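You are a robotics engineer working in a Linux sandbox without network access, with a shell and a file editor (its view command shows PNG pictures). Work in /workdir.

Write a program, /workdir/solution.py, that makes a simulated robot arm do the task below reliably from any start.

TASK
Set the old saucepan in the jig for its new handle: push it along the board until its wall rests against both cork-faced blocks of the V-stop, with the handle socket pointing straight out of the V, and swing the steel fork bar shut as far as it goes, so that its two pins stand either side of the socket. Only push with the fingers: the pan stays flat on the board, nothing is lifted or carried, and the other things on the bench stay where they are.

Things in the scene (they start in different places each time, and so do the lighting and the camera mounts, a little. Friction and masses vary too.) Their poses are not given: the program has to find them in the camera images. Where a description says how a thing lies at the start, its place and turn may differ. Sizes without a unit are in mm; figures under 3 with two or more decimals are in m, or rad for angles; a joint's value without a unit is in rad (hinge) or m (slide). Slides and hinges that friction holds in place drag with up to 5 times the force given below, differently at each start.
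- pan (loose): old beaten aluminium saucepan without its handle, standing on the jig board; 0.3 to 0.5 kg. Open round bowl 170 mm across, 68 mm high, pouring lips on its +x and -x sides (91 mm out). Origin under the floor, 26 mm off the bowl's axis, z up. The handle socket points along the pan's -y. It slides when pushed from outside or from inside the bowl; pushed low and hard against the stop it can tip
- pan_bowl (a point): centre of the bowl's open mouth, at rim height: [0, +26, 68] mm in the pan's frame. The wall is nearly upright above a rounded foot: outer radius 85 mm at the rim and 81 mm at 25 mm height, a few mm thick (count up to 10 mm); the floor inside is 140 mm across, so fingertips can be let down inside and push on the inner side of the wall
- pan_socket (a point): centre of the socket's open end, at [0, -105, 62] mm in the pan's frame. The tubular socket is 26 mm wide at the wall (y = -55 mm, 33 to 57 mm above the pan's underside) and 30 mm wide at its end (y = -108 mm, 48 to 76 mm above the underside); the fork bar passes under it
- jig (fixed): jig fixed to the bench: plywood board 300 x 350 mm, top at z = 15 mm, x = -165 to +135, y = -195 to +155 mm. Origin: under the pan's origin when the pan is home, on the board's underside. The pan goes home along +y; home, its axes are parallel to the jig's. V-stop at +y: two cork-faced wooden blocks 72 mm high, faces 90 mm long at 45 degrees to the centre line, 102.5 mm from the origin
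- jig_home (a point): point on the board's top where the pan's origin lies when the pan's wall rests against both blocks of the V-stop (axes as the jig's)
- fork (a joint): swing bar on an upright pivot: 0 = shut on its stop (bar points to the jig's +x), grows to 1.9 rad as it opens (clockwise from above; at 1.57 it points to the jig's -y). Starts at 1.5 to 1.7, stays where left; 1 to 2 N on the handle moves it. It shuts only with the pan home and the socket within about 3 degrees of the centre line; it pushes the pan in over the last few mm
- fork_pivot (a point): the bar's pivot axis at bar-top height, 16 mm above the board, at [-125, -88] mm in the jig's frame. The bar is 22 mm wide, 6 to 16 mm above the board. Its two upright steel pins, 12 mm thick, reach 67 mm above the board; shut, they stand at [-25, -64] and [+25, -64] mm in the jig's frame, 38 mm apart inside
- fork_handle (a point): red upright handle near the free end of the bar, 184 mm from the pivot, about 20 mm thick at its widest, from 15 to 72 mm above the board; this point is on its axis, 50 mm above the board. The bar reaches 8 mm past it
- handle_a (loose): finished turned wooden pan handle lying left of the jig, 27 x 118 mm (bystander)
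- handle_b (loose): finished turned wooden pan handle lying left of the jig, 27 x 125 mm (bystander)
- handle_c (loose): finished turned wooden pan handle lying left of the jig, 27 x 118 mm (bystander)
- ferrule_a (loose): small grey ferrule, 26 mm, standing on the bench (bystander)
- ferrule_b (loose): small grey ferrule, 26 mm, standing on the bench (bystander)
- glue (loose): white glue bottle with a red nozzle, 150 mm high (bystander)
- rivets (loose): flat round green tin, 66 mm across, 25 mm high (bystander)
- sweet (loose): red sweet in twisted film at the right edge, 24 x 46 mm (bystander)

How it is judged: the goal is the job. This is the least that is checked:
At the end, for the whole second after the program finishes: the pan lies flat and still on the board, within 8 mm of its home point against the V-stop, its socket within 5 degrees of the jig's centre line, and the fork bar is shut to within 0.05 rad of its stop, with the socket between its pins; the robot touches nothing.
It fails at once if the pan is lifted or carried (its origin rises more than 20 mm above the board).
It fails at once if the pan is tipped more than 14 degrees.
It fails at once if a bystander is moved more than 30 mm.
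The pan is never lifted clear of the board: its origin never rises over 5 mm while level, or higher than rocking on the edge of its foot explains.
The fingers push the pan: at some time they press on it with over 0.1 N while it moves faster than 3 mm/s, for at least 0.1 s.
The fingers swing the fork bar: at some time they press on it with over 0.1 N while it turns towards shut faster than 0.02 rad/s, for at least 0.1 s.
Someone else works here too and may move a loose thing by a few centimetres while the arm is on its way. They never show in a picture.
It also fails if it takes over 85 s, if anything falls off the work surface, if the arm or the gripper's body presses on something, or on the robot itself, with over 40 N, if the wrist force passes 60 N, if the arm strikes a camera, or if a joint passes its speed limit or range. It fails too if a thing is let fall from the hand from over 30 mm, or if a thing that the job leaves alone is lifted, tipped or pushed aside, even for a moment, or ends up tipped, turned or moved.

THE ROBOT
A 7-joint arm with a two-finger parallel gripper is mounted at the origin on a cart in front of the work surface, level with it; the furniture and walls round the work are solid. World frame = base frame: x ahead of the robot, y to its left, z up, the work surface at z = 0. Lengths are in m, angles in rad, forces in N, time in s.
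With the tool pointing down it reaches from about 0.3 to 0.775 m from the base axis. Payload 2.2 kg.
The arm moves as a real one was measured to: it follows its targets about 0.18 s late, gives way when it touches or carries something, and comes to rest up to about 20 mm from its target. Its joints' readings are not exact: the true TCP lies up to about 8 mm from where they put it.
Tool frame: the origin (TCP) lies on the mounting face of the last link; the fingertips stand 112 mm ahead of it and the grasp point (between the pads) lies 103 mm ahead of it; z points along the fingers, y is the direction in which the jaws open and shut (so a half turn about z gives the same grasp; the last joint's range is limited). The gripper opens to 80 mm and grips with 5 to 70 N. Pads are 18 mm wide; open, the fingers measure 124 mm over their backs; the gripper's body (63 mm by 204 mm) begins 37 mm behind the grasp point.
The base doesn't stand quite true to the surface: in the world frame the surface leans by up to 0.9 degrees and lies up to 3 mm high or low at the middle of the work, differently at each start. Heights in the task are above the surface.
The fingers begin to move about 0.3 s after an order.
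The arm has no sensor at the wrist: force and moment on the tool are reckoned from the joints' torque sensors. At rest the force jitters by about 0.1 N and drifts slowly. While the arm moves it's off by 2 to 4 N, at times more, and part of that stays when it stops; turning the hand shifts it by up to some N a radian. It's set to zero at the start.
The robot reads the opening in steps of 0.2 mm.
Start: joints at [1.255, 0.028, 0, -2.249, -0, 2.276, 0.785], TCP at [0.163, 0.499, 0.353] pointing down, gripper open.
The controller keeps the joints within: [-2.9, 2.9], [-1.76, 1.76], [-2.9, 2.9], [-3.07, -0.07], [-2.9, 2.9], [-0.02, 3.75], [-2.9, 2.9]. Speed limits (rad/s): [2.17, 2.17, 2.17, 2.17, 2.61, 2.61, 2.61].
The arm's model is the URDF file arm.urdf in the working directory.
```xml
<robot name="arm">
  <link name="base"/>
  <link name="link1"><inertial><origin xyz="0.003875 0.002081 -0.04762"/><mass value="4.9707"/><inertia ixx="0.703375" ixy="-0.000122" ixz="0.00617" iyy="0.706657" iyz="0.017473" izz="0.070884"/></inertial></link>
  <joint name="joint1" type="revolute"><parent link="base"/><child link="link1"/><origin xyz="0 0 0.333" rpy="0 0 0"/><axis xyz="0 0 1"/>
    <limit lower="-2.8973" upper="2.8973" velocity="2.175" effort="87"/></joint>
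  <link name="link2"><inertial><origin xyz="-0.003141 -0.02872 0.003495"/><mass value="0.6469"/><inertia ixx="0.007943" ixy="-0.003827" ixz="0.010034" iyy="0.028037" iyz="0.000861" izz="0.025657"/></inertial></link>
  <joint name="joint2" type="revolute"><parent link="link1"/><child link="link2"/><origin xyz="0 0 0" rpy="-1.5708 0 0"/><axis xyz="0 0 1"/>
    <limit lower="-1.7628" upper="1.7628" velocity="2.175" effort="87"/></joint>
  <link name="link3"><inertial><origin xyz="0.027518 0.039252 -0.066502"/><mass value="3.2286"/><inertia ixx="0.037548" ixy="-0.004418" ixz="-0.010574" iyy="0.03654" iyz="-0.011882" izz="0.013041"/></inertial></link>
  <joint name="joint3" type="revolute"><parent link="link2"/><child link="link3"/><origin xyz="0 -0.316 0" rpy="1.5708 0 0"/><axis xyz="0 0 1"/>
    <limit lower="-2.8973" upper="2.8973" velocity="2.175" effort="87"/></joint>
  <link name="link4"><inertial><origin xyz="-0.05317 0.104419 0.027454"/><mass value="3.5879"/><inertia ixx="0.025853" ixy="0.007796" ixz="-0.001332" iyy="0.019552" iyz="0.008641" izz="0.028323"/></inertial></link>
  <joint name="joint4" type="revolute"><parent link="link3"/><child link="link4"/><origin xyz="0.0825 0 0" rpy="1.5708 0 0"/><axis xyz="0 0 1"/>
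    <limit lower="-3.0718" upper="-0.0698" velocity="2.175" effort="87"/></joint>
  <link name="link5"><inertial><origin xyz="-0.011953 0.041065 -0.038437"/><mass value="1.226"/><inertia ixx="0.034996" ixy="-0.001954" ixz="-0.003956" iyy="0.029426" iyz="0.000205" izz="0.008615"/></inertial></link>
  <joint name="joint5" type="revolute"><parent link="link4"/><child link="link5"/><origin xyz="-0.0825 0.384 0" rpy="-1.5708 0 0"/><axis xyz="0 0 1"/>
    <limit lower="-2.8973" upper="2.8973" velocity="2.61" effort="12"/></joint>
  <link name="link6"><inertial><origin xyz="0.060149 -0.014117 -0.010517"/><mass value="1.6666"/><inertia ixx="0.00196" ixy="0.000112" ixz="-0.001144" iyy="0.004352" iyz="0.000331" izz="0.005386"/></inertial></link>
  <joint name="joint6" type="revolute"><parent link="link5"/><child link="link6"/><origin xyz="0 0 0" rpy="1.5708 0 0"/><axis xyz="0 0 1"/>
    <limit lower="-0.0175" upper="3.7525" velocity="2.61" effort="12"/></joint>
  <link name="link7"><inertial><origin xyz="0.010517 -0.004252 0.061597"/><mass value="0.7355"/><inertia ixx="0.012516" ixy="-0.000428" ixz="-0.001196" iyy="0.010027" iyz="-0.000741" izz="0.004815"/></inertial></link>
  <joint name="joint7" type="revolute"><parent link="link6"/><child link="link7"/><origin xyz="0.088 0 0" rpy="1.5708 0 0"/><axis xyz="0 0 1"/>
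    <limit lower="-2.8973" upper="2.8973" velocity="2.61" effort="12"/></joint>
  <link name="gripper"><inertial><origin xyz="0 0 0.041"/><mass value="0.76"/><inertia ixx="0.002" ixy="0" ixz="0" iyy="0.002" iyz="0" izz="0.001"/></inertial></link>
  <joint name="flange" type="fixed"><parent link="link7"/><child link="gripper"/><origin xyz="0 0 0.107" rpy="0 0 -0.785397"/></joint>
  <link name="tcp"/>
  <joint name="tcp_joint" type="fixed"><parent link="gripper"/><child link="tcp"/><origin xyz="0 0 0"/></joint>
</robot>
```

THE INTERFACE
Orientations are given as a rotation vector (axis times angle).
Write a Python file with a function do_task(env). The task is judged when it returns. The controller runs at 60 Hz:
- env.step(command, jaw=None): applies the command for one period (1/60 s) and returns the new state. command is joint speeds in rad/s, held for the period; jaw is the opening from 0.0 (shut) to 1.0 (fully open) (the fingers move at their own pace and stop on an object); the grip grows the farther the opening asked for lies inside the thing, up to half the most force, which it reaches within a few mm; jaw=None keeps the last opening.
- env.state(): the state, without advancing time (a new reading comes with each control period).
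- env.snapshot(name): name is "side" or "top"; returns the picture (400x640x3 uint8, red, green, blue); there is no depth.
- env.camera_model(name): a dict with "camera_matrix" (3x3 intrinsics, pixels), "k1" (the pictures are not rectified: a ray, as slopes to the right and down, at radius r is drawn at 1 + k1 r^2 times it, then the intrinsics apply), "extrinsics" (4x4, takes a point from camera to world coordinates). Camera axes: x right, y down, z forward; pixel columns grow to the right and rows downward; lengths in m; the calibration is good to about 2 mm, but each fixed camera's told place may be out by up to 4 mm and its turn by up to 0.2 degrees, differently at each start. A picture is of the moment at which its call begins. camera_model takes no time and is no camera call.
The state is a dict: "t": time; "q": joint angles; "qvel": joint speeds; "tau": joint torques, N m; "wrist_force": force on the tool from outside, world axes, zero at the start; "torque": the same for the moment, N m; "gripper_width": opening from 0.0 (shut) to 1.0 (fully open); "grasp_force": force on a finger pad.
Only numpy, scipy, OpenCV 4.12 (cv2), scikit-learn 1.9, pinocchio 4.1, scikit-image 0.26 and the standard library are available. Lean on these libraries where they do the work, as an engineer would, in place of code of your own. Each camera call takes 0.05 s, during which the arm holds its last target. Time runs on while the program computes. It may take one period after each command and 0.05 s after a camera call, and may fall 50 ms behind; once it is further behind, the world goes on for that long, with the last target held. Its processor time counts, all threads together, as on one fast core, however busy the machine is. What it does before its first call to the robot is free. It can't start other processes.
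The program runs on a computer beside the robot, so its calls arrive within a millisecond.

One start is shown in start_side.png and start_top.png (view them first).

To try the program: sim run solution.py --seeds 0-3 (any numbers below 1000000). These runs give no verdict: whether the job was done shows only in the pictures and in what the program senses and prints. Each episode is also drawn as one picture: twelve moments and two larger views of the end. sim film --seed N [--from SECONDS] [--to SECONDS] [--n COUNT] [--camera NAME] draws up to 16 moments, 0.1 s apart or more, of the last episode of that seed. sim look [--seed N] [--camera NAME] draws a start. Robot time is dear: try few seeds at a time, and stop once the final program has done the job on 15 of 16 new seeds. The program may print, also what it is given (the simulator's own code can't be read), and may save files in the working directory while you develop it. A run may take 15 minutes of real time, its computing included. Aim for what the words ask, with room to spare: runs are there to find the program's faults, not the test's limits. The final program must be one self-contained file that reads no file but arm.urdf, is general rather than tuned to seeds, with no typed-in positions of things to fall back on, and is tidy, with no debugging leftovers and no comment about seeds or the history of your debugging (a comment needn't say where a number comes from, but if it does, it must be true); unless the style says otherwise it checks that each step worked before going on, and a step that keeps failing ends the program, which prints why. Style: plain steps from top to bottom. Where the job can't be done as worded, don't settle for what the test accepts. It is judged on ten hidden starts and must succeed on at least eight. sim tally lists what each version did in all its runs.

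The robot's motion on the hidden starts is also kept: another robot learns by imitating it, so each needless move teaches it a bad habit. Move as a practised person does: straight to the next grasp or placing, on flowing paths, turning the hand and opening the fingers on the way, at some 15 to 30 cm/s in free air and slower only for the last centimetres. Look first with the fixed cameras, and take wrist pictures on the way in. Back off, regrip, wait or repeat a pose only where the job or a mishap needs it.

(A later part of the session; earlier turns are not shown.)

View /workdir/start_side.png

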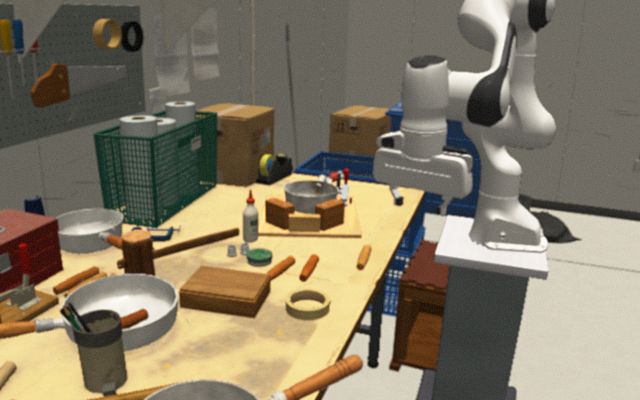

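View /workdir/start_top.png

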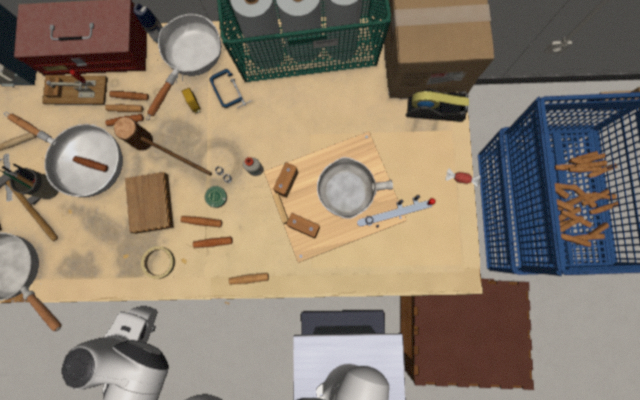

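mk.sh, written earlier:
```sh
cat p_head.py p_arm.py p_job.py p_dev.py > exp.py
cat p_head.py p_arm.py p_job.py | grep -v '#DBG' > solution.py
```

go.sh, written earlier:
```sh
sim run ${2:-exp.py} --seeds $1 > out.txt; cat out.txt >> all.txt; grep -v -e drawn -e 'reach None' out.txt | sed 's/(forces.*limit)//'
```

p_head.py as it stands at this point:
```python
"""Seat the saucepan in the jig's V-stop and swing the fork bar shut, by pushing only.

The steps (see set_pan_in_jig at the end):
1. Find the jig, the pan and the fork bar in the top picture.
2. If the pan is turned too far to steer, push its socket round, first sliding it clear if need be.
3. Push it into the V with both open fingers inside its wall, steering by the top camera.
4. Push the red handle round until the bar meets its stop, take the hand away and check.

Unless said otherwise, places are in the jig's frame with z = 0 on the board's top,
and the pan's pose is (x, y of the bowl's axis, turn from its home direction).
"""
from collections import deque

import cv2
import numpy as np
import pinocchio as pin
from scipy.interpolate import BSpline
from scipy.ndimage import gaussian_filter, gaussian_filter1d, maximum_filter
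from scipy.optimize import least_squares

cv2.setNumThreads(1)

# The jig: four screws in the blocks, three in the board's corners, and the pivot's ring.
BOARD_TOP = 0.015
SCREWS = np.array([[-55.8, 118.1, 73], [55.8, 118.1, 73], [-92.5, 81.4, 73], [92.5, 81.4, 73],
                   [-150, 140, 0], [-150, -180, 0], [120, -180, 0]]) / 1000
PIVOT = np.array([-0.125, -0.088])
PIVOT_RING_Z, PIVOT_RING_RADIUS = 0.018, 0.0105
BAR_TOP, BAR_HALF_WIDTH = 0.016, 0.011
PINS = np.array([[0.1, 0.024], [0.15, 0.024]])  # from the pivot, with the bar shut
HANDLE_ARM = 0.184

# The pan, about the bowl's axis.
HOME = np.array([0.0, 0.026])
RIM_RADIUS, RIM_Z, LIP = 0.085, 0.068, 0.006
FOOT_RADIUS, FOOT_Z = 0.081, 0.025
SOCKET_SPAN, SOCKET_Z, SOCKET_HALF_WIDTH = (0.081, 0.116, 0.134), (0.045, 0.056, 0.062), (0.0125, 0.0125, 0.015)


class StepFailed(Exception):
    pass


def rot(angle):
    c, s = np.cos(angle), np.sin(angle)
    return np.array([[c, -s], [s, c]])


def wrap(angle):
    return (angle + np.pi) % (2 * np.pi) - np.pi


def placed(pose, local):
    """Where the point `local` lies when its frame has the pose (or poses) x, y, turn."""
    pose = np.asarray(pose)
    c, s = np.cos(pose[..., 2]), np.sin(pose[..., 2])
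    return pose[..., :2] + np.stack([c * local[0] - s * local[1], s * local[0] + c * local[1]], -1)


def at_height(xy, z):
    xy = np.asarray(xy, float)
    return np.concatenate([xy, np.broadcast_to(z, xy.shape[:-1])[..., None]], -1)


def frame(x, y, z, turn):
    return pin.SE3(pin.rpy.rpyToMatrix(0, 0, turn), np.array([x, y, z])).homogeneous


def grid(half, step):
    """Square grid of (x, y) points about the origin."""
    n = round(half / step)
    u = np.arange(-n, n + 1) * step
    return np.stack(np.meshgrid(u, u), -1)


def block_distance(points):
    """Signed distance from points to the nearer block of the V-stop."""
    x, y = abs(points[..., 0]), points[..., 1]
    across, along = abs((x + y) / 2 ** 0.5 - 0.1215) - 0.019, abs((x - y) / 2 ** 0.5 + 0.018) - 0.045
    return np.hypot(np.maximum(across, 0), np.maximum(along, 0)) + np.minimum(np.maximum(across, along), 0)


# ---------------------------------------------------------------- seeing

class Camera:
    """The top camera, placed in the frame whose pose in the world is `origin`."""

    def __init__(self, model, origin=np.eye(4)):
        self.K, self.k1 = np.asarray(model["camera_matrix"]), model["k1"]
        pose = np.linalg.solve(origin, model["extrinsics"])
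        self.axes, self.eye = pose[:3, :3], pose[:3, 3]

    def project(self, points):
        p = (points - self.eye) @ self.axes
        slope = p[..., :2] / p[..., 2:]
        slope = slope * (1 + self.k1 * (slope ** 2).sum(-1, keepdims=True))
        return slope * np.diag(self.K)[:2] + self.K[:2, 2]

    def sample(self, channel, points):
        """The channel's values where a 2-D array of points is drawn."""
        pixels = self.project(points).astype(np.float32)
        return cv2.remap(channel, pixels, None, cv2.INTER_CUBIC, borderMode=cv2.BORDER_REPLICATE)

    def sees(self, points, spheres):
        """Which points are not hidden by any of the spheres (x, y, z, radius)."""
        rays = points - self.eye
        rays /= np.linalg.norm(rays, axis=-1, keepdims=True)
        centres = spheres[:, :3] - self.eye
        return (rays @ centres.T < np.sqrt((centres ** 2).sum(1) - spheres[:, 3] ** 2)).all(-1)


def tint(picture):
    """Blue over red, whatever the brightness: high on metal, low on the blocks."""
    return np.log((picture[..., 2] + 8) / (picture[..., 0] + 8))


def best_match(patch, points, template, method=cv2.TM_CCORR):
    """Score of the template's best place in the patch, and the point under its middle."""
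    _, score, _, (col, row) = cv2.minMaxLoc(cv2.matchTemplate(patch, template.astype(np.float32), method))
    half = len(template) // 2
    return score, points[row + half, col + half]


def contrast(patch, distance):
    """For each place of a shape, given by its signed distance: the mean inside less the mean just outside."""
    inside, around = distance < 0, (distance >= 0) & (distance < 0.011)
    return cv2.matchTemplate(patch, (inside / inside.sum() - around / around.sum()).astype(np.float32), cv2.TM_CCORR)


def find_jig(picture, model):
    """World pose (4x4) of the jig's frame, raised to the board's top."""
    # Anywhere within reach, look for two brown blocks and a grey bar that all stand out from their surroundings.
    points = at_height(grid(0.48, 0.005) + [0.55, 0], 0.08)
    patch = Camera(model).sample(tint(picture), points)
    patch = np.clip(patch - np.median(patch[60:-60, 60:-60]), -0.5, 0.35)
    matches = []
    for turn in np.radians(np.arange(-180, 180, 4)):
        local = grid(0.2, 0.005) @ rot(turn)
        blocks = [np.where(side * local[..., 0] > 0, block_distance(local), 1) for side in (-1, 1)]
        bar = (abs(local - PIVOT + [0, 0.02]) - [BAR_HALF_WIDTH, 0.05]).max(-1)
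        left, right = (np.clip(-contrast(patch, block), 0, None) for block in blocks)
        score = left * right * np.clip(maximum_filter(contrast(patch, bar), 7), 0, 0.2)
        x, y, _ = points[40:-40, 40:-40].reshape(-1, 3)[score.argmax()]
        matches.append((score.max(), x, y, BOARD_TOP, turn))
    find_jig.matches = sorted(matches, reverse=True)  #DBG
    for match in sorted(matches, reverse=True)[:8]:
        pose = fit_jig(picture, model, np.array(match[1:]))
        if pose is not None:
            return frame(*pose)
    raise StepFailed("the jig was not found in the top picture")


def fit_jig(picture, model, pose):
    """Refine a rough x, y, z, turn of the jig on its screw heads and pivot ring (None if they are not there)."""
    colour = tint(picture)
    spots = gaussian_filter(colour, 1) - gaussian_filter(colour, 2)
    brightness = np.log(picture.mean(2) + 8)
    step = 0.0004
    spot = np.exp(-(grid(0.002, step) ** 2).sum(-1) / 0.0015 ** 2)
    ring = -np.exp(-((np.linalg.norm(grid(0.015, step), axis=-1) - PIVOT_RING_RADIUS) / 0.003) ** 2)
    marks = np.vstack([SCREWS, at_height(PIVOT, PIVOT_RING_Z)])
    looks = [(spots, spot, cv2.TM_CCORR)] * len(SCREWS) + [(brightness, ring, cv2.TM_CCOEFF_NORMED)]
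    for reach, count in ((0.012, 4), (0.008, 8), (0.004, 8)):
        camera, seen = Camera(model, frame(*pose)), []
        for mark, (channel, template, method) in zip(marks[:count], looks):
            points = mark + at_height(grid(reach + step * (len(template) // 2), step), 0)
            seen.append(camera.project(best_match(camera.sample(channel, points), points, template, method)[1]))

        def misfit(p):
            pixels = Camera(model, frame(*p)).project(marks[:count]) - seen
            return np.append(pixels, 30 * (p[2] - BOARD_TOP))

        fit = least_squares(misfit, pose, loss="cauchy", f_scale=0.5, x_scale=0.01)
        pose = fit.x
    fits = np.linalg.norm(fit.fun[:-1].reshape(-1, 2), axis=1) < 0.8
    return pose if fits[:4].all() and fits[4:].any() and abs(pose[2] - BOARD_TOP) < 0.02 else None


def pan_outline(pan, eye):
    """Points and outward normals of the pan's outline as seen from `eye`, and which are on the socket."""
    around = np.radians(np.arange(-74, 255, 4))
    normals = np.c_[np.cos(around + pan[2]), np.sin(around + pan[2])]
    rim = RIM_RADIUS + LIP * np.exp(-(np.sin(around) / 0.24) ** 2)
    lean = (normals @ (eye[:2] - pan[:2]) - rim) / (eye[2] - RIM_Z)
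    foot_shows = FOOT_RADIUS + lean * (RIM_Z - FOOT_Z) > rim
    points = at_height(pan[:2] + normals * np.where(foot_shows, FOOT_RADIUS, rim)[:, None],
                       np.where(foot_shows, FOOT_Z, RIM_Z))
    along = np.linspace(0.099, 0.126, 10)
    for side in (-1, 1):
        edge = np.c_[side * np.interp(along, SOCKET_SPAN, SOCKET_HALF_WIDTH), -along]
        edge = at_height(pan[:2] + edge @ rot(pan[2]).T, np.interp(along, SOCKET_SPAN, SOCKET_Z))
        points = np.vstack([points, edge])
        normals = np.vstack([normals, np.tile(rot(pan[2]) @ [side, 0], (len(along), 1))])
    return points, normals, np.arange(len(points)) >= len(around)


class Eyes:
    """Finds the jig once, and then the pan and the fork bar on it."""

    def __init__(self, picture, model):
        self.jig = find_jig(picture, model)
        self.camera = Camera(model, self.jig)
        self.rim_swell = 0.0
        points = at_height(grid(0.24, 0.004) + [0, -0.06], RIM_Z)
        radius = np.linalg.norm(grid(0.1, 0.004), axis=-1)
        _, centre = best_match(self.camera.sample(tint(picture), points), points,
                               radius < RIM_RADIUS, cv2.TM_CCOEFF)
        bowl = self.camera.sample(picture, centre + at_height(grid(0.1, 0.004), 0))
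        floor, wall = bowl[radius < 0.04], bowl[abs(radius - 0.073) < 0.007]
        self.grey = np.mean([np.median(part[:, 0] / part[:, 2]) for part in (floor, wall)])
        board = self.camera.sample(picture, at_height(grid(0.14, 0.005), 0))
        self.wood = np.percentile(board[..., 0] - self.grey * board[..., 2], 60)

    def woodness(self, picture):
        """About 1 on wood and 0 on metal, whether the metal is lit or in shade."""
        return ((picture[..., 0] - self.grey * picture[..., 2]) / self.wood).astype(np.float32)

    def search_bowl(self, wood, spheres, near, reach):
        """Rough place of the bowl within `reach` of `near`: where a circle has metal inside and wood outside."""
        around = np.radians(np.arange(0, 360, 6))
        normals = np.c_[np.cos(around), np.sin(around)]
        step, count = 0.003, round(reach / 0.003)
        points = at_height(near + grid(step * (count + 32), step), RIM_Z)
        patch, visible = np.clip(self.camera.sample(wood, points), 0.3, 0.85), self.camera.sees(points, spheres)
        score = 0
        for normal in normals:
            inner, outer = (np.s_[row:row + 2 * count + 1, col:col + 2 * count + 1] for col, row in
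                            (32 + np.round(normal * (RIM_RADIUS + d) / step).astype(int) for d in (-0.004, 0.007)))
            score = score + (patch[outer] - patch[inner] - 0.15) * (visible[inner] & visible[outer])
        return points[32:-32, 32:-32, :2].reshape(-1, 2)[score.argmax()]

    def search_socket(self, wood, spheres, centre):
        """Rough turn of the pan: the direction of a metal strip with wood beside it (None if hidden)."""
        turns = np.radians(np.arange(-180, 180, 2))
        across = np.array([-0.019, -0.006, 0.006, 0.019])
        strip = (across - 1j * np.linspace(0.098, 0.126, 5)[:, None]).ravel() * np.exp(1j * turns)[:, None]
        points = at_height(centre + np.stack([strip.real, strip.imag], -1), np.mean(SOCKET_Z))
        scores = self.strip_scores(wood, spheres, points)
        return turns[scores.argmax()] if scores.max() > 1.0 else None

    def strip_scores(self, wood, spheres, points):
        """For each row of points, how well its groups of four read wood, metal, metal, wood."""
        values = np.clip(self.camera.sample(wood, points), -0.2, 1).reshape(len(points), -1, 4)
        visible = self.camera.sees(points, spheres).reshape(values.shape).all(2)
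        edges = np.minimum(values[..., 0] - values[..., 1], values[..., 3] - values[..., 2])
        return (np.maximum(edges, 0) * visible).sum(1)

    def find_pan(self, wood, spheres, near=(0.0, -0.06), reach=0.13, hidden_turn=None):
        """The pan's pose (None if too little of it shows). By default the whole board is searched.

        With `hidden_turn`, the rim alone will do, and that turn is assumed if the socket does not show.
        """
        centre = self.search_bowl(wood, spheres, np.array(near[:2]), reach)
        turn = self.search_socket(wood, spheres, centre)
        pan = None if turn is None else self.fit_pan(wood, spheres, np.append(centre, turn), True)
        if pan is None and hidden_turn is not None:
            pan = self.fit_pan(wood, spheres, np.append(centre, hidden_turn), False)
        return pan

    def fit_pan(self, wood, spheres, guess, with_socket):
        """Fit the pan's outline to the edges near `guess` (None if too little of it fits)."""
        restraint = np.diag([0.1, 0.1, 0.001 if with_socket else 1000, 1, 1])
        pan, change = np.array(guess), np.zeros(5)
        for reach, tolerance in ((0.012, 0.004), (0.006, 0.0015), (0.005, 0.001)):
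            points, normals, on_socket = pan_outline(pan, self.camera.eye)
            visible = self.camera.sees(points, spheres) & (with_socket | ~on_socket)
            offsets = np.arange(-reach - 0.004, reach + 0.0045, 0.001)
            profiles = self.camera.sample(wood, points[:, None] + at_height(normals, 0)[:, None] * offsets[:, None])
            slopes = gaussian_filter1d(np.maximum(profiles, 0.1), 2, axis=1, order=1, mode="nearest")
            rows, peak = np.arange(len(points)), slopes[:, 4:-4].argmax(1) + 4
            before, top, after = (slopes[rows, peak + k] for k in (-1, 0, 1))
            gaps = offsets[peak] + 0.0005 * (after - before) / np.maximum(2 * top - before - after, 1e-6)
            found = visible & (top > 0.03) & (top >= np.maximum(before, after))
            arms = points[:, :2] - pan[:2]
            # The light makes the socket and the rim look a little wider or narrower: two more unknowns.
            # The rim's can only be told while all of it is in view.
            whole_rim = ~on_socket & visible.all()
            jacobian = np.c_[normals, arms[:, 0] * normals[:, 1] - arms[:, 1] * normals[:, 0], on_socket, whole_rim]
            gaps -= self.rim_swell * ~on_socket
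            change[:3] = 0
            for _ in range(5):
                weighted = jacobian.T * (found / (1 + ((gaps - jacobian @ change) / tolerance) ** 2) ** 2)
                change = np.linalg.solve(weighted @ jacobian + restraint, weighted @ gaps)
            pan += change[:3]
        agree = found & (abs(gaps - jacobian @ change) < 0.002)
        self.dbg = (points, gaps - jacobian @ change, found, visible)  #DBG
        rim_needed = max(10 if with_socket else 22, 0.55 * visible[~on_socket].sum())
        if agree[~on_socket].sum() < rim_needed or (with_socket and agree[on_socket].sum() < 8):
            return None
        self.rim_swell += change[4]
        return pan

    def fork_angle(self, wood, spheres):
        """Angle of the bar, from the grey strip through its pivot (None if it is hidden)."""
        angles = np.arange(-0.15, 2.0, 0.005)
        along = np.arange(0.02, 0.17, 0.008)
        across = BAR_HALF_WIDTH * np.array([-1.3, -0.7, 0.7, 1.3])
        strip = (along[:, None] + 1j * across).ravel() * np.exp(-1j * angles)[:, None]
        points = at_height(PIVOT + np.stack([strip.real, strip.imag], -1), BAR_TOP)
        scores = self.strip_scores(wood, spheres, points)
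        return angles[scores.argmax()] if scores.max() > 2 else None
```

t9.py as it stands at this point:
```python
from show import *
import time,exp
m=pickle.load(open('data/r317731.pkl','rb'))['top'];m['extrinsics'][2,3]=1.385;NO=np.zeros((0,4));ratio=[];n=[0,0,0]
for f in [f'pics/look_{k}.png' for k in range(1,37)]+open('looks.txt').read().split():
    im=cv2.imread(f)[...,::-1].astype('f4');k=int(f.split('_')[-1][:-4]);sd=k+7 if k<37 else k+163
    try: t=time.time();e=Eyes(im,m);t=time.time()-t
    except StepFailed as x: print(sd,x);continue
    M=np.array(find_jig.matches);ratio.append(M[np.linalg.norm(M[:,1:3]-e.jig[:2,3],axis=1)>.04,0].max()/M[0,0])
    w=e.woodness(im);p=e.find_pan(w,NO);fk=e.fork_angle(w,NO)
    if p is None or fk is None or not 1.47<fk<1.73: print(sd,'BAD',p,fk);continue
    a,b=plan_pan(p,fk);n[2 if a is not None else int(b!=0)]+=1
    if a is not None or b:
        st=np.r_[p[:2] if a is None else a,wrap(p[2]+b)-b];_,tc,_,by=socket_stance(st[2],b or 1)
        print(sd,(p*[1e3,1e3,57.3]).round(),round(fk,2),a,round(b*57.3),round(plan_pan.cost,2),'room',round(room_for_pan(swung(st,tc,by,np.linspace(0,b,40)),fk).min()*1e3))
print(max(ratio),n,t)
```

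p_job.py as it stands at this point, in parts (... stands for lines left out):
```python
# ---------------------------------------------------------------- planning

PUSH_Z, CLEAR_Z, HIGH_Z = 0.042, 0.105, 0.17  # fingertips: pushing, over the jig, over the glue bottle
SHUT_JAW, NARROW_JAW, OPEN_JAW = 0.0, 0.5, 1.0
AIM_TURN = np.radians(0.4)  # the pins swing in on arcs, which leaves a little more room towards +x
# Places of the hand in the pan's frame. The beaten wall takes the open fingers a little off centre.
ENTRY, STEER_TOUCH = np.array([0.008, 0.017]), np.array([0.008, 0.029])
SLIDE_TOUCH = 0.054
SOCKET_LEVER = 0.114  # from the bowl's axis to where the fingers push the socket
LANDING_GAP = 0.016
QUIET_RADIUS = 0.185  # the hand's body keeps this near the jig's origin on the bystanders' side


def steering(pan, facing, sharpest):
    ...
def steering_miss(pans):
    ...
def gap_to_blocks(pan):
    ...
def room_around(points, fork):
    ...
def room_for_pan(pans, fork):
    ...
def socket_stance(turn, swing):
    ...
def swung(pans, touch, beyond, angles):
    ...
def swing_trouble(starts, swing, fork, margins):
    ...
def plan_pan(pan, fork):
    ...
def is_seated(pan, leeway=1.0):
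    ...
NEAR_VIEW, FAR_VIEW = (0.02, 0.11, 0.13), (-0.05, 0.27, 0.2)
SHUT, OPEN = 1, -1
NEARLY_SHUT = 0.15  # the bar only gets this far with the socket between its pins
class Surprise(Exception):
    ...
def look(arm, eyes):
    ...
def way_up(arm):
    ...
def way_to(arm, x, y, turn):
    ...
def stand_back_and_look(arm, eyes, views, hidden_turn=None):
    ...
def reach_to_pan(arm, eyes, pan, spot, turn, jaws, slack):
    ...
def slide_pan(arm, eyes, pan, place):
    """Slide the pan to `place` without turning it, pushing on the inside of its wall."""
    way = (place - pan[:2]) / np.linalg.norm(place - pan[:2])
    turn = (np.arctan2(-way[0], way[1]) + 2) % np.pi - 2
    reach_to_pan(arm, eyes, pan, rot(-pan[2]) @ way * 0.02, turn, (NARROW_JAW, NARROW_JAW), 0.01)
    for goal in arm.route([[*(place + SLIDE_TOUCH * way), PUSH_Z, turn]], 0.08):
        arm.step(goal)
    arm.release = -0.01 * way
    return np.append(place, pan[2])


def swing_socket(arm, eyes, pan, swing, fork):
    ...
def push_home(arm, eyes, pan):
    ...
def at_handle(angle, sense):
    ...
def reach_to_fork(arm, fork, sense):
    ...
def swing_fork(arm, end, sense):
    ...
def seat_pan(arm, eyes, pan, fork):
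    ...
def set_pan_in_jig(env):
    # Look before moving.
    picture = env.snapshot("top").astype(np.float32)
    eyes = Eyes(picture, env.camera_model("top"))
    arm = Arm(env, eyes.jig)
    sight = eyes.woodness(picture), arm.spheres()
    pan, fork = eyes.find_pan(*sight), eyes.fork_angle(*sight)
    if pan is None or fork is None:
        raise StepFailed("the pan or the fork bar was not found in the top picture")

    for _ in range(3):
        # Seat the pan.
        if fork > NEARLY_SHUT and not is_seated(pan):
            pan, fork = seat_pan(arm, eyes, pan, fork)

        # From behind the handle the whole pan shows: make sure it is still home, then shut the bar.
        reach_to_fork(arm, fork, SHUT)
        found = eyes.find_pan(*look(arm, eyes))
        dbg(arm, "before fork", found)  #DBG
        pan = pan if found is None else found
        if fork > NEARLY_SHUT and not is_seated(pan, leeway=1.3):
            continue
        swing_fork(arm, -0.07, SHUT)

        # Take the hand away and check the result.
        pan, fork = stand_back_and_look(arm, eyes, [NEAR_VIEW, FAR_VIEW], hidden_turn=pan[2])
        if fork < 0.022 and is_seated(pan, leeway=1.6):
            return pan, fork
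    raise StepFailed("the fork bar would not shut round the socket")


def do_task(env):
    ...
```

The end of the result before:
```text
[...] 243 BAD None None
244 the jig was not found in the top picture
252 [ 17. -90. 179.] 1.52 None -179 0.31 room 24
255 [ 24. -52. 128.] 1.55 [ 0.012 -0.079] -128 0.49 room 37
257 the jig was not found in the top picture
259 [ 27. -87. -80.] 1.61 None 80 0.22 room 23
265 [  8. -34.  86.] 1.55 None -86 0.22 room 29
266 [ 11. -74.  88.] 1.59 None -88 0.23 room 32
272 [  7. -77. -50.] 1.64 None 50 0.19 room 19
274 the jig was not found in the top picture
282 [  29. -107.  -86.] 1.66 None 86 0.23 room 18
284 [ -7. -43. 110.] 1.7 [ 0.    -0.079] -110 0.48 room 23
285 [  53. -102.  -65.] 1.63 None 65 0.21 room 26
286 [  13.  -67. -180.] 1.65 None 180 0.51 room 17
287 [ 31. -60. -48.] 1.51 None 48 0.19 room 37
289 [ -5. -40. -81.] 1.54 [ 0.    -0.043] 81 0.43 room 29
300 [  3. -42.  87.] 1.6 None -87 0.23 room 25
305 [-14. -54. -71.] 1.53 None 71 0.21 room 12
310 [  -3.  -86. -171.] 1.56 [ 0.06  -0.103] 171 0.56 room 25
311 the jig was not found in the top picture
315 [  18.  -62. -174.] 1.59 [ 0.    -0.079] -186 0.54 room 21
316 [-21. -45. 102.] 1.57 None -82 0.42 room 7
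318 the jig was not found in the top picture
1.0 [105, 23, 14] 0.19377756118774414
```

```bash
cd /workdir; cat > t10.py <<'E'
import pickle
src=open('p_head.py').read().replace("    fits = np.linalg","    print('   ',pose.round(3),np.linalg.norm(fit.fun[:-1].reshape(-1, 2), axis=1).round(1)) if not L or SD==243 else 0;L.append(1)\n    fits = np.linalg")
exec(src);np.set_printoptions(suppress=True)
m=pickle.load(open('data/r317731.pkl','rb'))['top'];m['extrinsics'][2,3]=1.385;o=[]
for SD in(12,22,27,201,206,211,223,244,257,274,311,318,243):
    L=[];im=cv2.imread(f'pics/look_{SD-7 if SD<100 else SD-163}.png');print(SD)
    try: find_jig(im[...,::-1].astype('f4'),m)
    except StepFailed: pass
cv2.imwrite('z.png',im)
E
python t10.py
```

```text
12
    [ 0.551  0.066 -0.007  0.156] [0.2 0.2 0.2 0.2 0.4 0.2 0.4 0.2]
22
    [ 0.522 -0.043 -0.006  0.336] [0.2 0.1 0.2 0.1 0.1 0.2 0.1 0. ]
27
    [ 0.66   0.099 -0.007  0.212] [0.3 0.2 0.5 0.2 0.2 0.4 0.3 0.2]
201
    [ 0.609  0.02  -0.026  0.29 ] [0.5 0.2 0.7 0.3 0.6 0.2 1.2 0.3]
206
    [ 0.581  0.001 -0.015  0.235] [0.3 0.3 0.5 0.3 0.4 0.3 0.9 0.2]
211
    [ 0.508  0.02  -0.009  0.343] [0.4 0.3 0.4 0.3 0.3 0.2 1.1 0.3]
223
    [ 0.626  0.055 -0.011  0.241] [0.3 0.1 0.4 0.2 0.1 0.1 0.7 0.3]
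244
    [ 0.555  0.076 -0.007  0.331] [0.1 0.1 0.2 0.2 0.1 0.3 0.2 0.2]
257
    [ 0.554  0.069 -0.008  0.458] [0.3 0.2 0.4 0.4 0.4 0.9 0.2 0.2]
274
    [ 0.559 -0.046 -0.01   0.395] [0.2 0.1 0.2 0.1 0.3 0.4 0.1 0.1]
311
    [ 0.623  0.123 -0.007  0.34 ] [0.2 0.2 0.1 0.  0.  0.1 0.2 0.1]
318
    [ 0.557  0.119 -0.007  0.136] [0.4 0.3 0.7 0.3 0.3 0.3 0.7 0.2]
243
    [ 0.552  0.067 -0.01   0.426] [0.4 0.2 0.4 0.3 0.2 0.3 0.4 0. ]
    [ 0.552  0.067 -0.01   0.426] [0.4 0.2 0.4 0.3 0.2 0.2 0.4 0.1]
    [ 0.552  0.067 -0.01   0.425] [0.3 0.2 0.4 0.3 0.2 0.3 0.5 0. ]
    [ 0.552  0.067 -0.009  0.425] [0.3 0.2 0.5 0.2 0.3 0.3 0.5 0. ]
    [ 0.552  0.067 -0.01   0.426] [0.4 0.2 0.4 0.3 0.2 0.3 0.5 0. ]
    [ 0.552  0.068 -0.034  0.2  ] [1.6 1.5 1.  0.4 0.7 1.7 0.1 1.4]
    [ 0.557  0.067 -0.03   0.645] [0.8 1.9 1.1 0.5 0.2 0.2 0.3 2.3]
    [ 0.331  0.184  0.014 -2.711] [0.3 0.3 0.1 0.5 1.2 1.3 0.3 1.5]
```

```bash
cd /workdir; sed -i 's/fits\[:4\].all() and fits\[4:\].any()/fits[:4].all() and fits[4:].sum() >= 2/' p_head.py; sh mk.sh; sh go.sh 1009,1010,236,286,305,316 | grep -v -e ' push \[' -e reach -e 'swing None' -e printed -e 'before fork' -e 'stand back \['
```

```text
seed 1009: ran (25.87 s, 0.41 s of it while the program computed)
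  peaks : {'wrist_N': 11.09, 'joint_speed': 0.72}
    0.28 plan [   9.6  -85.6 -156.5] [0.048, -0.079] 157 1.51
    7.74 swing [  47.9  -88.9 -152.4] [  27.2   30.    41.1 -152.4]
    8.06 swing [  44.9  -92.2 -133.4] [ -10.2   13.    41.6 -133.4]
    8.38 swing [  40.6  -96.4 -112.3] [ -47.5  -19.4   44.2 -112.3]
    8.69 swing [ 36.7 -98.1 -91.5] [-73.4 -61.3  44.  -91.5]
    9.01 swing [ 32.2 -97.6 -70.5] [ -82.3 -107.3   44.   -70.5]
    9.32 swing [  31.8 -102.4  -48.3] [ -75.6 -152.6   45.1  -48.3]
    9.64 swing [  29.7 -100.2  -24.7] [ -48.6 -191.1   45.   -24.7]
    9.93 predicted [  32.5 -102.3    0. ]
    15.72 seated [-1.1 24.9  0.9] [ 1.2  3.9 -0.7 -0.1] [2.2, -5.7, -1.0]
    22.38 fork -0.056 2.1 6.7
    Done: pan 1.2 mm from home, socket at 0.9 degrees, fork bar at 0.005 rad.
    log 312091
seed 1010: ran (28.53 s, 0.37 s of it while the program computed)
  peaks : {'wrist_N': 10.82, 'joint_speed': 0.67}
    0.26 plan [  2.1 -47.4 111.8] [0.012, -0.079] -112 1.52
    7.21 swing [-11.6 -87.7 107.9] [102.3 -23.1  42.4  17.9]
    7.53 swing [-13.9 -94.3  91. ] [114.3 -63.4  42.4   1. ]
    7.84 swing [ -19.7 -100.6   72.7] [ 111.4 -112.8   41.   -17.3]
    8.79 swing [ -38.3 -105.7   16.2] [  29.2 -222.7   41.4  -73.8]
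    8.79 swing stopped True
    8.79 SURPRISE None
    11.74 plan [ -37.  -105.5    7.9] None 0 1.52
    18.61 seated [ 0.1 25.8  0.4] [0.  3.8 0.  0. ] [0.6, -7.9, 2.9]
    25.06 fork -0.028 3.9 8.6
    Done: pan 0.1 mm from home, socket at 0.5 degrees, fork bar at -0.005 rad.
    log 318667
seed 236: ran (25.5 s, 0.32 s of it while the program computed)
  peaks : {'wrist_N': 10.3, 'joint_speed': 0.62}
    0.26 plan [  30.5 -137.5  -89.6] [0.048, -0.115] 90 1.55
    7.90 swing [  48.1 -112.3  -86. ] [-71.9 -84.5  43.8 -86. ]
    8.22 swing [  49.9 -116.6  -67.6] [ -74.1 -126.3   44.1  -67.6]
    8.53 swing [  50.5 -116.8  -46.8] [ -60.6 -170.8   43.2  -46.8]
    8.85 swing [  49.9 -115.   -25.6] [ -31.7 -207.    42.   -25.6]
    9.17 swing [  43.8 -114.8   -6.8] [   4.4 -228.4   39.    -6.8]
    9.23 predicted [  53.3 -119.     0. ]
    15.53 seated [-0.3 25.1  0.4] [ 0.2  3.4 -0.   0.1] [-0.9, -5.5, 0.9]
    22.08 fork -0.044 1.0 5.5
    Done: pan 0.4 mm from home, socket at 0.4 degrees, fork bar at -0.010 rad.
    log 322290
seed 286: ran (27.27 s, 0.45 s of it while the program computed)
  peaks : {'wrist_N': 8.41, 'joint_speed': 0.69}
    0.25 plan [  13.9  -66.2 -179.5] [0.0, -0.079] -171 1.65
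    7.89 swing [  0.5 -76.2 178.5] [-19.8  40.4  44.2  78.1]
    8.21 swing [  5.  -77.2 160.8] [21.6 41.8 44.7 60.5]
    8.53 swing [  7.8 -80.8 140.3] [67.1 24.8 42.9 39.9]
    8.84 swing [  9.2 -86.  119.6] [103.4  -8.1  41.6  19.2]
    9.16 swing [  9.2 -91.3  99.1] [125.9 -51.2  41.2  -1.3]
    10.11 swing [   2.7 -102.2   38.3] [  99.7 -185.9   40.3  -62. ]
    10.43 swing [  -1.4 -104.6   19.5] [  65.5 -213.9   41.4  -80.8]
    10.56 predicted [  -2.8 -108.7   10. ]
    17.01 seated [ 0.2 26.1  0.6] [-0.3  2.9  0.3 -0.1] [-0.6, -3.9, -1.7]
    23.76 fork -0.03 7.6 12.3
    Done: pan 0.5 mm from home, socket at 0.8 degrees, fork bar at 0.000 rad.
    log 335042
seed 305: ran (20.12 s, 0.29 s of it while the program computed)
  peaks : {'wrist_N': 9.16, 'joint_speed': 0.62}
    0.24 plan [-14.3 -53.5 -71.5] None 71 1.53
    4.26 swing [-14.1 -54.2 -66.5] [-133.6  -68.1   43.2  -66.5]
    4.58 swing [-10.2 -58.6 -47.6] [-122.9 -108.5   43.9  -47.6]
    4.89 swing [ -8.3 -57.9 -26.6] [ -94.6 -146.3   43.6  -26.6]
    5.21 swing [-16.1 -56.2  -7.8] [ -57.2 -171.5   42.8   -7.8]
    5.28 predicted [ -5.9 -61.3   0. ]
    10.43 seated [-0.3 25.7  0.4] [ 0.2  4.  -0.   0.2] [-1.2, -8.8, 1.5]
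    16.68 fork -0.013 2.8 7.6
    Done: pan 0.3 mm from home, socket at 0.3 degrees, fork bar at -0.010 rad.
    log 314065
seed 316: ran (21.36 s, 0.29 s of it while the program computed)
  peaks : {'wrist_N': 9.38, 'joint_speed': 0.68}
    0.25 plan [-20.8 -43.7 102.1] None -82 1.57
    4.34 swing [-20.8 -44.7  97.9] [91.2 -6.5 43.2  7.9]
    5.59 predicted [-27.7 -63.7  20. ]
    11.43 seated [ 0.5 26.4  0.2] [-0.3  2.9 -0.   0. ] [3.0, -3.9, 2.1]
    17.94 fork -0.023 4.9 9.6
    Done: pan 0.6 mm from home, socket at 0.4 degrees, fork bar at -0.005 rad.
    log 297686
6 run
```

```bash
cd /workdir; sed -i 's/way \* 0.02, turn, (NARROW_JAW, NARROW_JAW)/way * 0.03, turn, (SHUT_JAW, SHUT_JAW)/; s/^SLIDE_TOUCH = 0.054/SLIDE_TOUCH = 0.064  # from the bowl'"'"'s axis to the shut fingers when they touch the inside of its wall/' p_job.py; sh mk.sh; sh go.sh 1010,310 | grep -v -e ' push \[' -e 'swing None' -e printed -e 'before fork' -e 'stand back \[' -e reach; cat exp.py f_jam.py > e2.py; sh go.sh 3 e2.py | grep -v -e reach | tail -19
```

```text
seed 1010: ran (25.44 s, 0.36 s of it while the program computed)
  peaks : {'wrist_N': 10.73, 'joint_speed': 0.67}
    0.25 plan [  2.1 -47.4 111.8] [0.012, -0.079] -112 1.52
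    7.31 swing [  5.4 -82.6 107.2] [108.6 -24.8  43.2  17.2]
    7.62 swing [  4.3 -89.2  89.2] [121.7 -65.9  43.5  -0.8]
    7.94 swing [  3.6 -94.   69.3] [ 121.9 -114.4   41.2  -20.7]
    8.89 swing [  -8.3 -105.7   10. ] [  40.2 -219.8   41.7  -80. ]
    9.07 predicted [ -10.7 -107.2    0. ]
    15.47 seated [-0.  25.7  0.4] [-0.   3.5  0.1  0. ] [-0.3, -4.6, -1.0]
    21.98 fork -0.028 2.1 6.6
    Done: pan 0.2 mm from home, socket at 0.4 degrees, fork bar at 0.000 rad.
    log 318667
seed 310: ran (26.35 s, 0.38 s of it while the program computed)
  peaks : {'wrist_N': 12.64, 'joint_speed': 0.69}
    0.24 plan [  -3.2  -85.  -170.6] [0.06, -0.103] 171 1.56
    8.19 swing [  58.9 -111.1 -166.4] [  66.9    8.3   40.6 -166.4]
    8.51 swing [  55.4 -113.2 -147.4] [  25.3    1.1   41.5 -147.4]
    8.82 swing [  51.2 -115.4 -126.4] [ -18.7  -20.1   43.5 -126.4]
    9.14 swing [  54.2 -106.8 -105.3] [ -52.4  -54.5   43.9 -105.3]
    9.46 swing [  51.5 -103.4  -83.6] [-72.1 -95.2  44.9 -83.6]
    9.78 swing [  52.  -101.1  -58.7] [ -67.6 -142.6   44.8  -58.7]
    10.09 swing [ 53.9 -96.3 -34.2] [ -42.8 -181.9   43.8  -34.2]
    10.41 swing [ 49.4 -90.4 -11.9] [  -5.2 -209.4   42.1  -11.9]
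    10.47 predicted [  54.4 -102.     0. ]
    16.27 seated [ 0.2 26.4  0.5] [-0.1  2.7  0.1 -0.1] [0.4, -5.3, -0.8]
    22.82 fork -0.034 1.1 5.9
    Done: pan 0.9 mm from home, socket at 0.5 degrees, fork bar at -0.010 rad.
    log 316669
2 run
    14.35 stand back [ 0.1 25.8 -8.2] 0.49000000000000055
    19.42 fork 1.601 5.9 5.2
    19.42 plan [ 0.1 25.8 -8.2] [0.0, -0.031] 0 1.6
    25.07 push [ -5.  -27.4   1.7] [-13.7 -30.    9. ] [0.2, -0.5, 0.0]
    25.33 push [ -1.2 -19.7  10.8] [ -9.5 -36.7  16. ] [-0.3, -0.9, -0.1]
    25.60 push [ 0.3 -9.4  8.4] [ -8.  -40.   18.5] [-0.5, -1.3, -1.1]
    25.87 push [0.1 0.2 3.6] [ -7.2 -41.7  19.4] [0.0, -2.5, 0.8]
    26.13 push [-0.4  8.6  0.6] [ -7.1 -41.8  18.9] [0.5, -2.1, 0.3]
    26.40 push [-0.5 15.   0.2] [ -7.1 -41.9  19. ] [0.4, -1.7, 0.0]
    26.67 push [-0.4 18.5  0.3] [ -7.1 -41.9  19. ] [0.8, -1.8, 0.3]
    26.93 push [-0.3 22.7  0.3] [ -7.1 -42.   18.9] [0.6, -2.3, 0.3]
    27.20 push [-0.2 26.5  0.4] [ -7.1 -42.   19.1] [0.6, -2.9, 0.4]
    27.43 seated [-0.1 26.6  0.7] [ 0.1  2.9 -0.1  0. ] [0.5, -4.6, 0.1]
    30.48 before fork [-0.  26.5  0.7]
    34.23 fork -0.063 2.0 6.8
    36.22 stand back [-0.3 26.5  0.7] 1.3877787807814457e-16
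    Done: pan 0.6 mm from home, socket at 0.7 degrees, fork bar at 0.000 rad.
    log 316177
1 run
```

```bash
cd /workdir; grep -n -i -e dbg -e seed solution.py; awk 'length>120{print FNR}' solution.py; md5sum solution.py; sim run solution.py --seeds 2000-2007 | sed 's/(forces.*limit)//' | grep -v -e printed -e drawn
```

```text
9b65b93ba9d9be9c1abc0090285ab131  solution.py
seed 2000: ran (21.47 s, 0.32 s of it while the program computed)
  peaks : {'wrist_N': 11.34, 'joint_speed': 0.66}
    Done: pan 0.5 mm from home, socket at 0.6 degrees, fork bar at 0.000 rad.
seed 2001: ran (25.08 s, 0.32 s of it while the program computed)
  peaks : {'wrist_N': 11.21, 'joint_speed': 0.66}
    Done: pan 0.8 mm from home, socket at 0.4 degrees, fork bar at 0.000 rad.
seed 2002: ran (16.87 s, 0.21 s of it while the program computed)
  peaks : {'wrist_N': 8.61, 'joint_speed': 0.3}
    Done: pan 0.2 mm from home, socket at 0.3 degrees, fork bar at 0.000 rad.
seed 2003: ran (16.59 s, 0.21 s of it while the program computed)
  peaks : {'wrist_N': 11.52, 'joint_speed': 0.39}
    Done: pan 0.4 mm from home, socket at 0.4 degrees, fork bar at 0.000 rad.
seed 2004: ran (16.96 s, 0.21 s of it while the program computed)
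  peaks : {'wrist_N': 12.01, 'joint_speed': 0.39}
    Done: pan 0.1 mm from home, socket at 0.4 degrees, fork bar at -0.005 rad.
seed 2005: ran (17.37 s, 0.2 s of it while the program computed)
  peaks : {'wrist_N': 10.33, 'joint_speed': 0.34}
    Done: pan 0.3 mm from home, socket at 0.1 degrees, fork bar at -0.005 rad.
seed 2006: ran (21.59 s, 0.31 s of it while the program computed)
  peaks : {'wrist_N': 14.5, 'joint_speed': 0.61}
    Done: pan 0.6 mm from home, socket at 0.5 degrees, fork bar at -0.010 rad.
seed 2007: ran (16.69 s, 0.19 s of it while the program computed)
  peaks : {'wrist_N': 9.03, 'joint_speed': 0.37}
    Done: pan 0.1 mm from home, socket at 0.4 degrees, fork bar at -0.005 rad.
8 run
```

```bash
cd /workdir; sim run solution.py --seeds 2008-2015 | sed 's/(forces.*limit)//' | grep -v -e printed -e drawn
for s in $(seq 2000 2015); do sim film --seed $s --n 2 --camera top | cut -d' ' -f2;  sim film --seed $s --n 2 --camera side | cut -d' ' -f2; done > fl.txt
python - <<'E'
import cv2,numpy as np
o=[];F=open('fl.txt').read().split()
for t,s in zip(F[::2],F[1::2]):
    a,b=cv2.imread(t),cv2.imread(s);A,B=a[120:320,220:470],a[120:320,820:1070];C,D=b[150:350,200:400],b[150:350,800:1000]
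    df=lambda x,y:np.dstack([255-(cv2.absdiff(x,y).max(2)>30)*200]*3).astype('u1')
    o.append(np.hstack([B,df(A,B),df(C,D)]))
o+=[o[0]*0]*2
cv2.imwrite('z.png',np.vstack([np.hstack(o[i:i+3]) for i in range(0,18,3)]))
E
```

View /workdir/z.png

```text
seed 2008: ran (25.33 s, 0.33 s of it while the program computed)
  peaks : {'wrist_N': 10.49, 'joint_speed': 0.75}
    Done: pan 0.4 mm from home, socket at 0.7 degrees, fork bar at -0.005 rad.
seed 2009: ran (16.97 s, 0.22 s of it while the program computed)
  peaks : {'wrist_N': 11.46, 'joint_speed': 0.34}
    Done: pan 0.1 mm from home, socket at 0.3 degrees, fork bar at -0.005 rad.
seed 2010: ran (25.38 s, 0.3 s of it while the program computed)
  peaks : {'wrist_N': 10.53, 'joint_speed': 0.7}
    Done: pan 0.4 mm from home, socket at 0.6 degrees, fork bar at 0.000 rad.
seed 2011: ran (16.44 s, 0.23 s of it while the program computed)
  peaks : {'wrist_N': 9.36, 'joint_speed': 0.29}
    Done: pan 0.2 mm from home, socket at 0.7 degrees, fork bar at 0.005 rad.
seed 2012: ran (23.92 s, 0.28 s of it while the program computed)
  peaks : {'wrist_N': 10.68, 'joint_speed': 0.68}
    Done: pan 0.5 mm from home, socket at 0.5 degrees, fork bar at 0.000 rad.
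seed 2013: ran (19.92 s, 0.28 s of it while the program computed)
  peaks : {'wrist_N': 9.9, 'joint_speed': 0.53}
    Done: pan 0.4 mm from home, socket at 0.4 degrees, fork bar at -0.005 rad.
seed 2014: ran (17.55 s, 0.2 s of it while the program computed)
  peaks : {'wrist_N': 11.84, 'joint_speed': 0.37}
    Done: pan 0.4 mm from home, socket at 0.5 degrees, fork bar at -0.005 rad.
seed 2015: ran (17.09 s, 0.21 s of it while the program computed)
  peaks : {'wrist_N': 8.4, 'joint_speed': 0.43}
    Done: pan 0.5 mm from home, socket at 0.6 degrees, fork bar at 0.000 rad.
8 run
```

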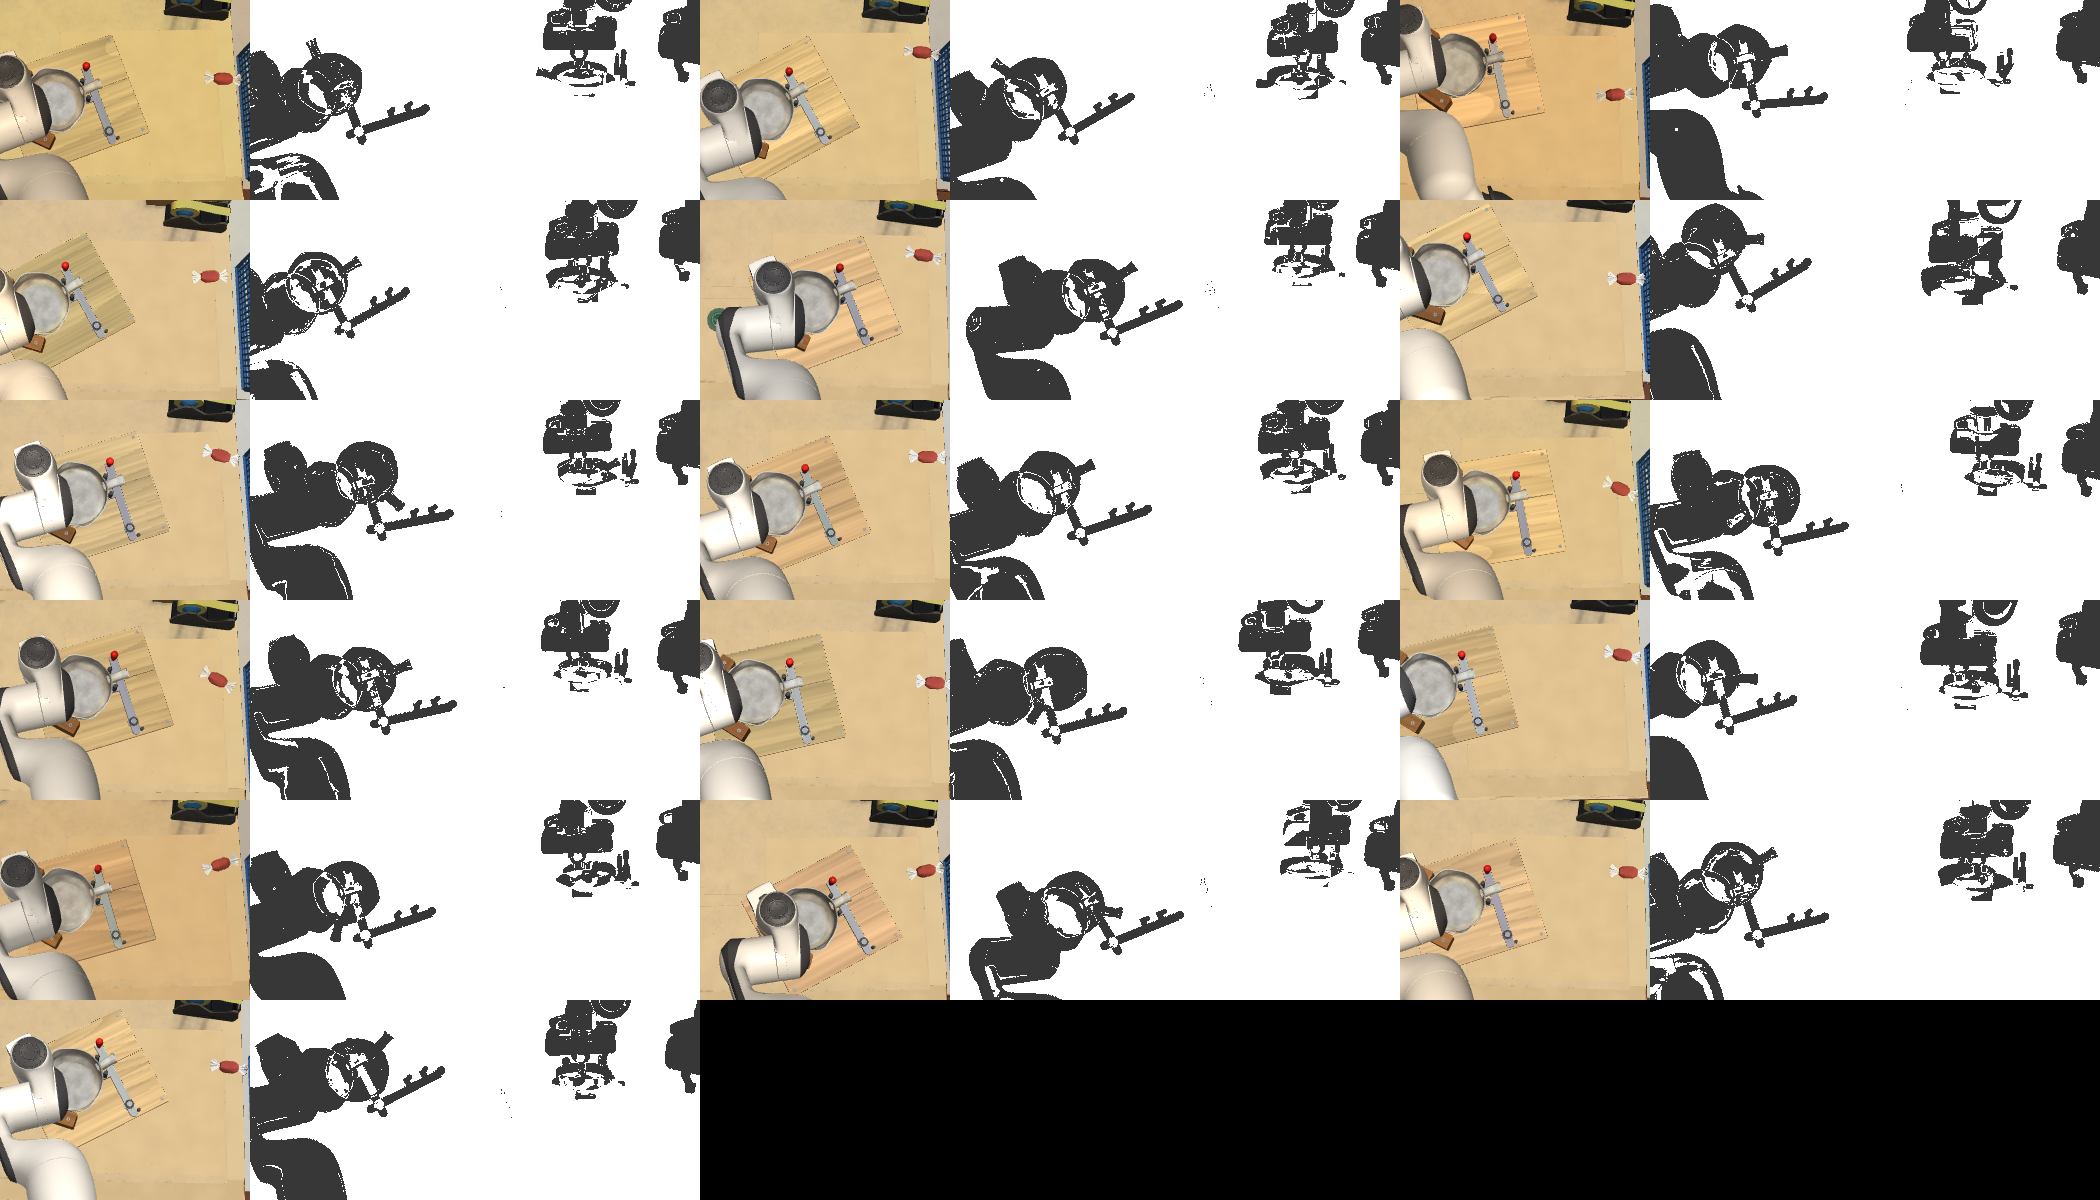

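```bash
cd /workdir; for a in "2013 0 0.8" "2013 0.8 19" "2004 0 0.8" "2004 0.8 16" "2001 0 0.8" "2001 0.8 24"; do set -- $a; sim film --seed $1 --from $2 --to $3 --n 2 --camera side | cut -d' ' -f2; done > fl.txt
python - <<'E'
import cv2,numpy as np
o=[]
for f in open('fl.txt').read().split():
    b=cv2.imread(f);C,D=b[190:290,160:260],b[190:290,760:860].copy();m=cv2.absdiff(C,D).max(2)>30;print(m[30:,30:62].sum());E=D.copy();E[m]=(255,0,255);o.append(cv2.resize(np.vstack([C,E]),None,fx=3,fy=3,interpolation=0))
cv2.imwrite('z.png',np.hstack(o))
E
sim tally | tail -8; md5sum solution.py; mkdir -p dev; mv data dev/; for f in *.py *.sh *.txt top.png side.png z2.png; do [ $f != solution.py ] && mv $f dev/; done; rm -rf __pycache__; ls
```

View /workdir/z.png

```text
21
0
11
0
10
0
version 11, e2.py: 1 runs, on seeds 3; peak wrist force 18 N, highest fall 0 mm, largest shift of a thing to be left alone 0 mm
version 12, exp.py: 3 runs, on seeds 17,24,43; peak wrist force 11 N, highest fall 0 mm, largest shift of a thing to be left alone 0 mm
version 13, solution.py: 16 runs, on seeds 1000-1015; peak wrist force 48 N, highest fall 1 mm, largest shift of a thing to be left alone 0 mm
version 14, exp.py: 2 runs, on seeds 1009-1010; peak wrist force 50 N, highest fall 0 mm, largest shift of a thing to be left alone 0 mm
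version 15, exp.py: 6 runs, on seeds 236,286,305,316,1009-1010; peak wrist force 11 N, highest fall 1 mm, largest shift of a thing to be left alone 0 mm
version 16, exp.py: 2 runs, on seeds 310,1010; peak wrist force 13 N, highest fall 0 mm, largest shift of a thing to be left alone 0 mm
version 17, e2.py: 1 runs, on seeds 3; peak wrist force 19 N, highest fall 0 mm, largest shift of a thing to be left alone 0 mm
version 18, solution.py as it stands: 16 runs, on seeds 2000-2015; peak wrist force 14 N, highest fall 0 mm, largest shift of a thing to be left alone 0 mm
9b65b93ba9d9be9c1abc0090285ab131  solution.py
arm.urdf
dev
pics
solution.py
start_side.png
start_top.png
z.png
```

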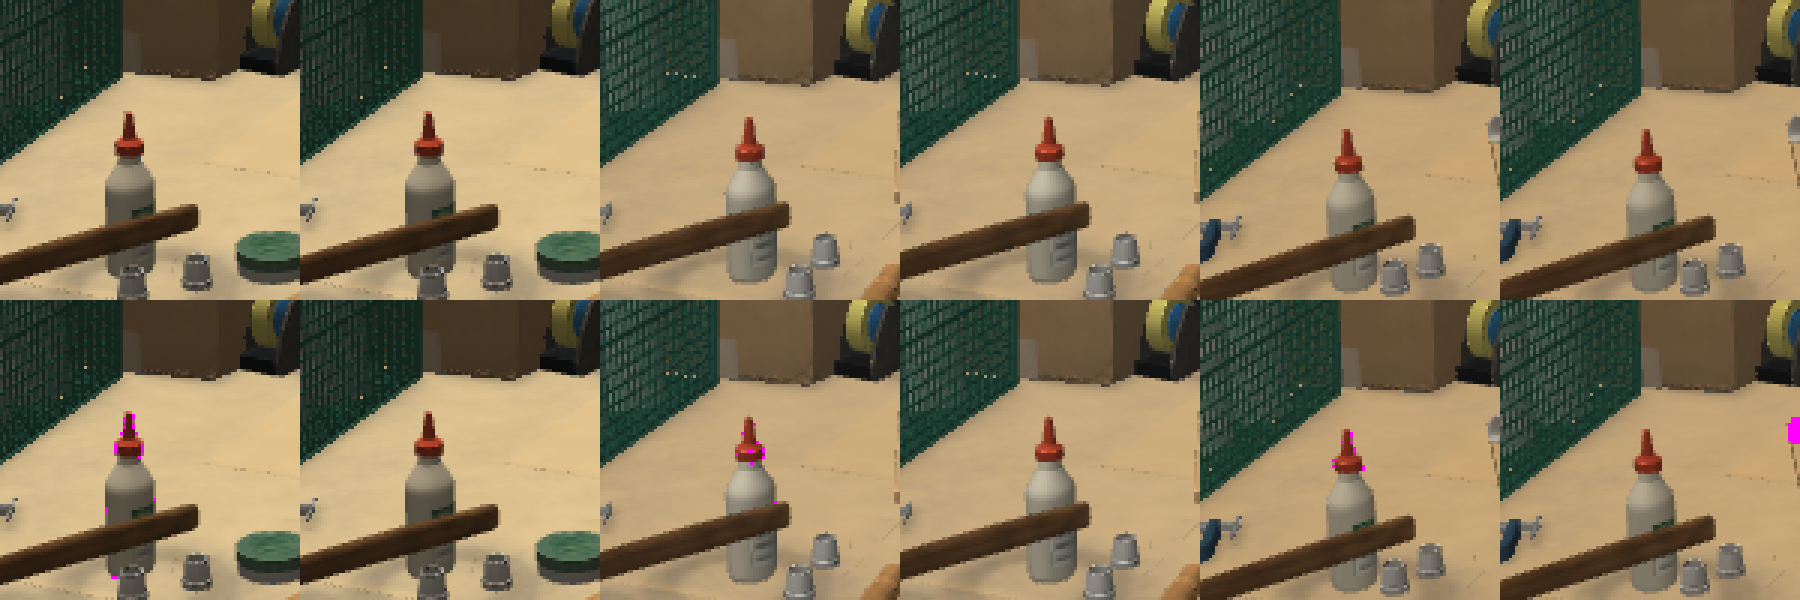

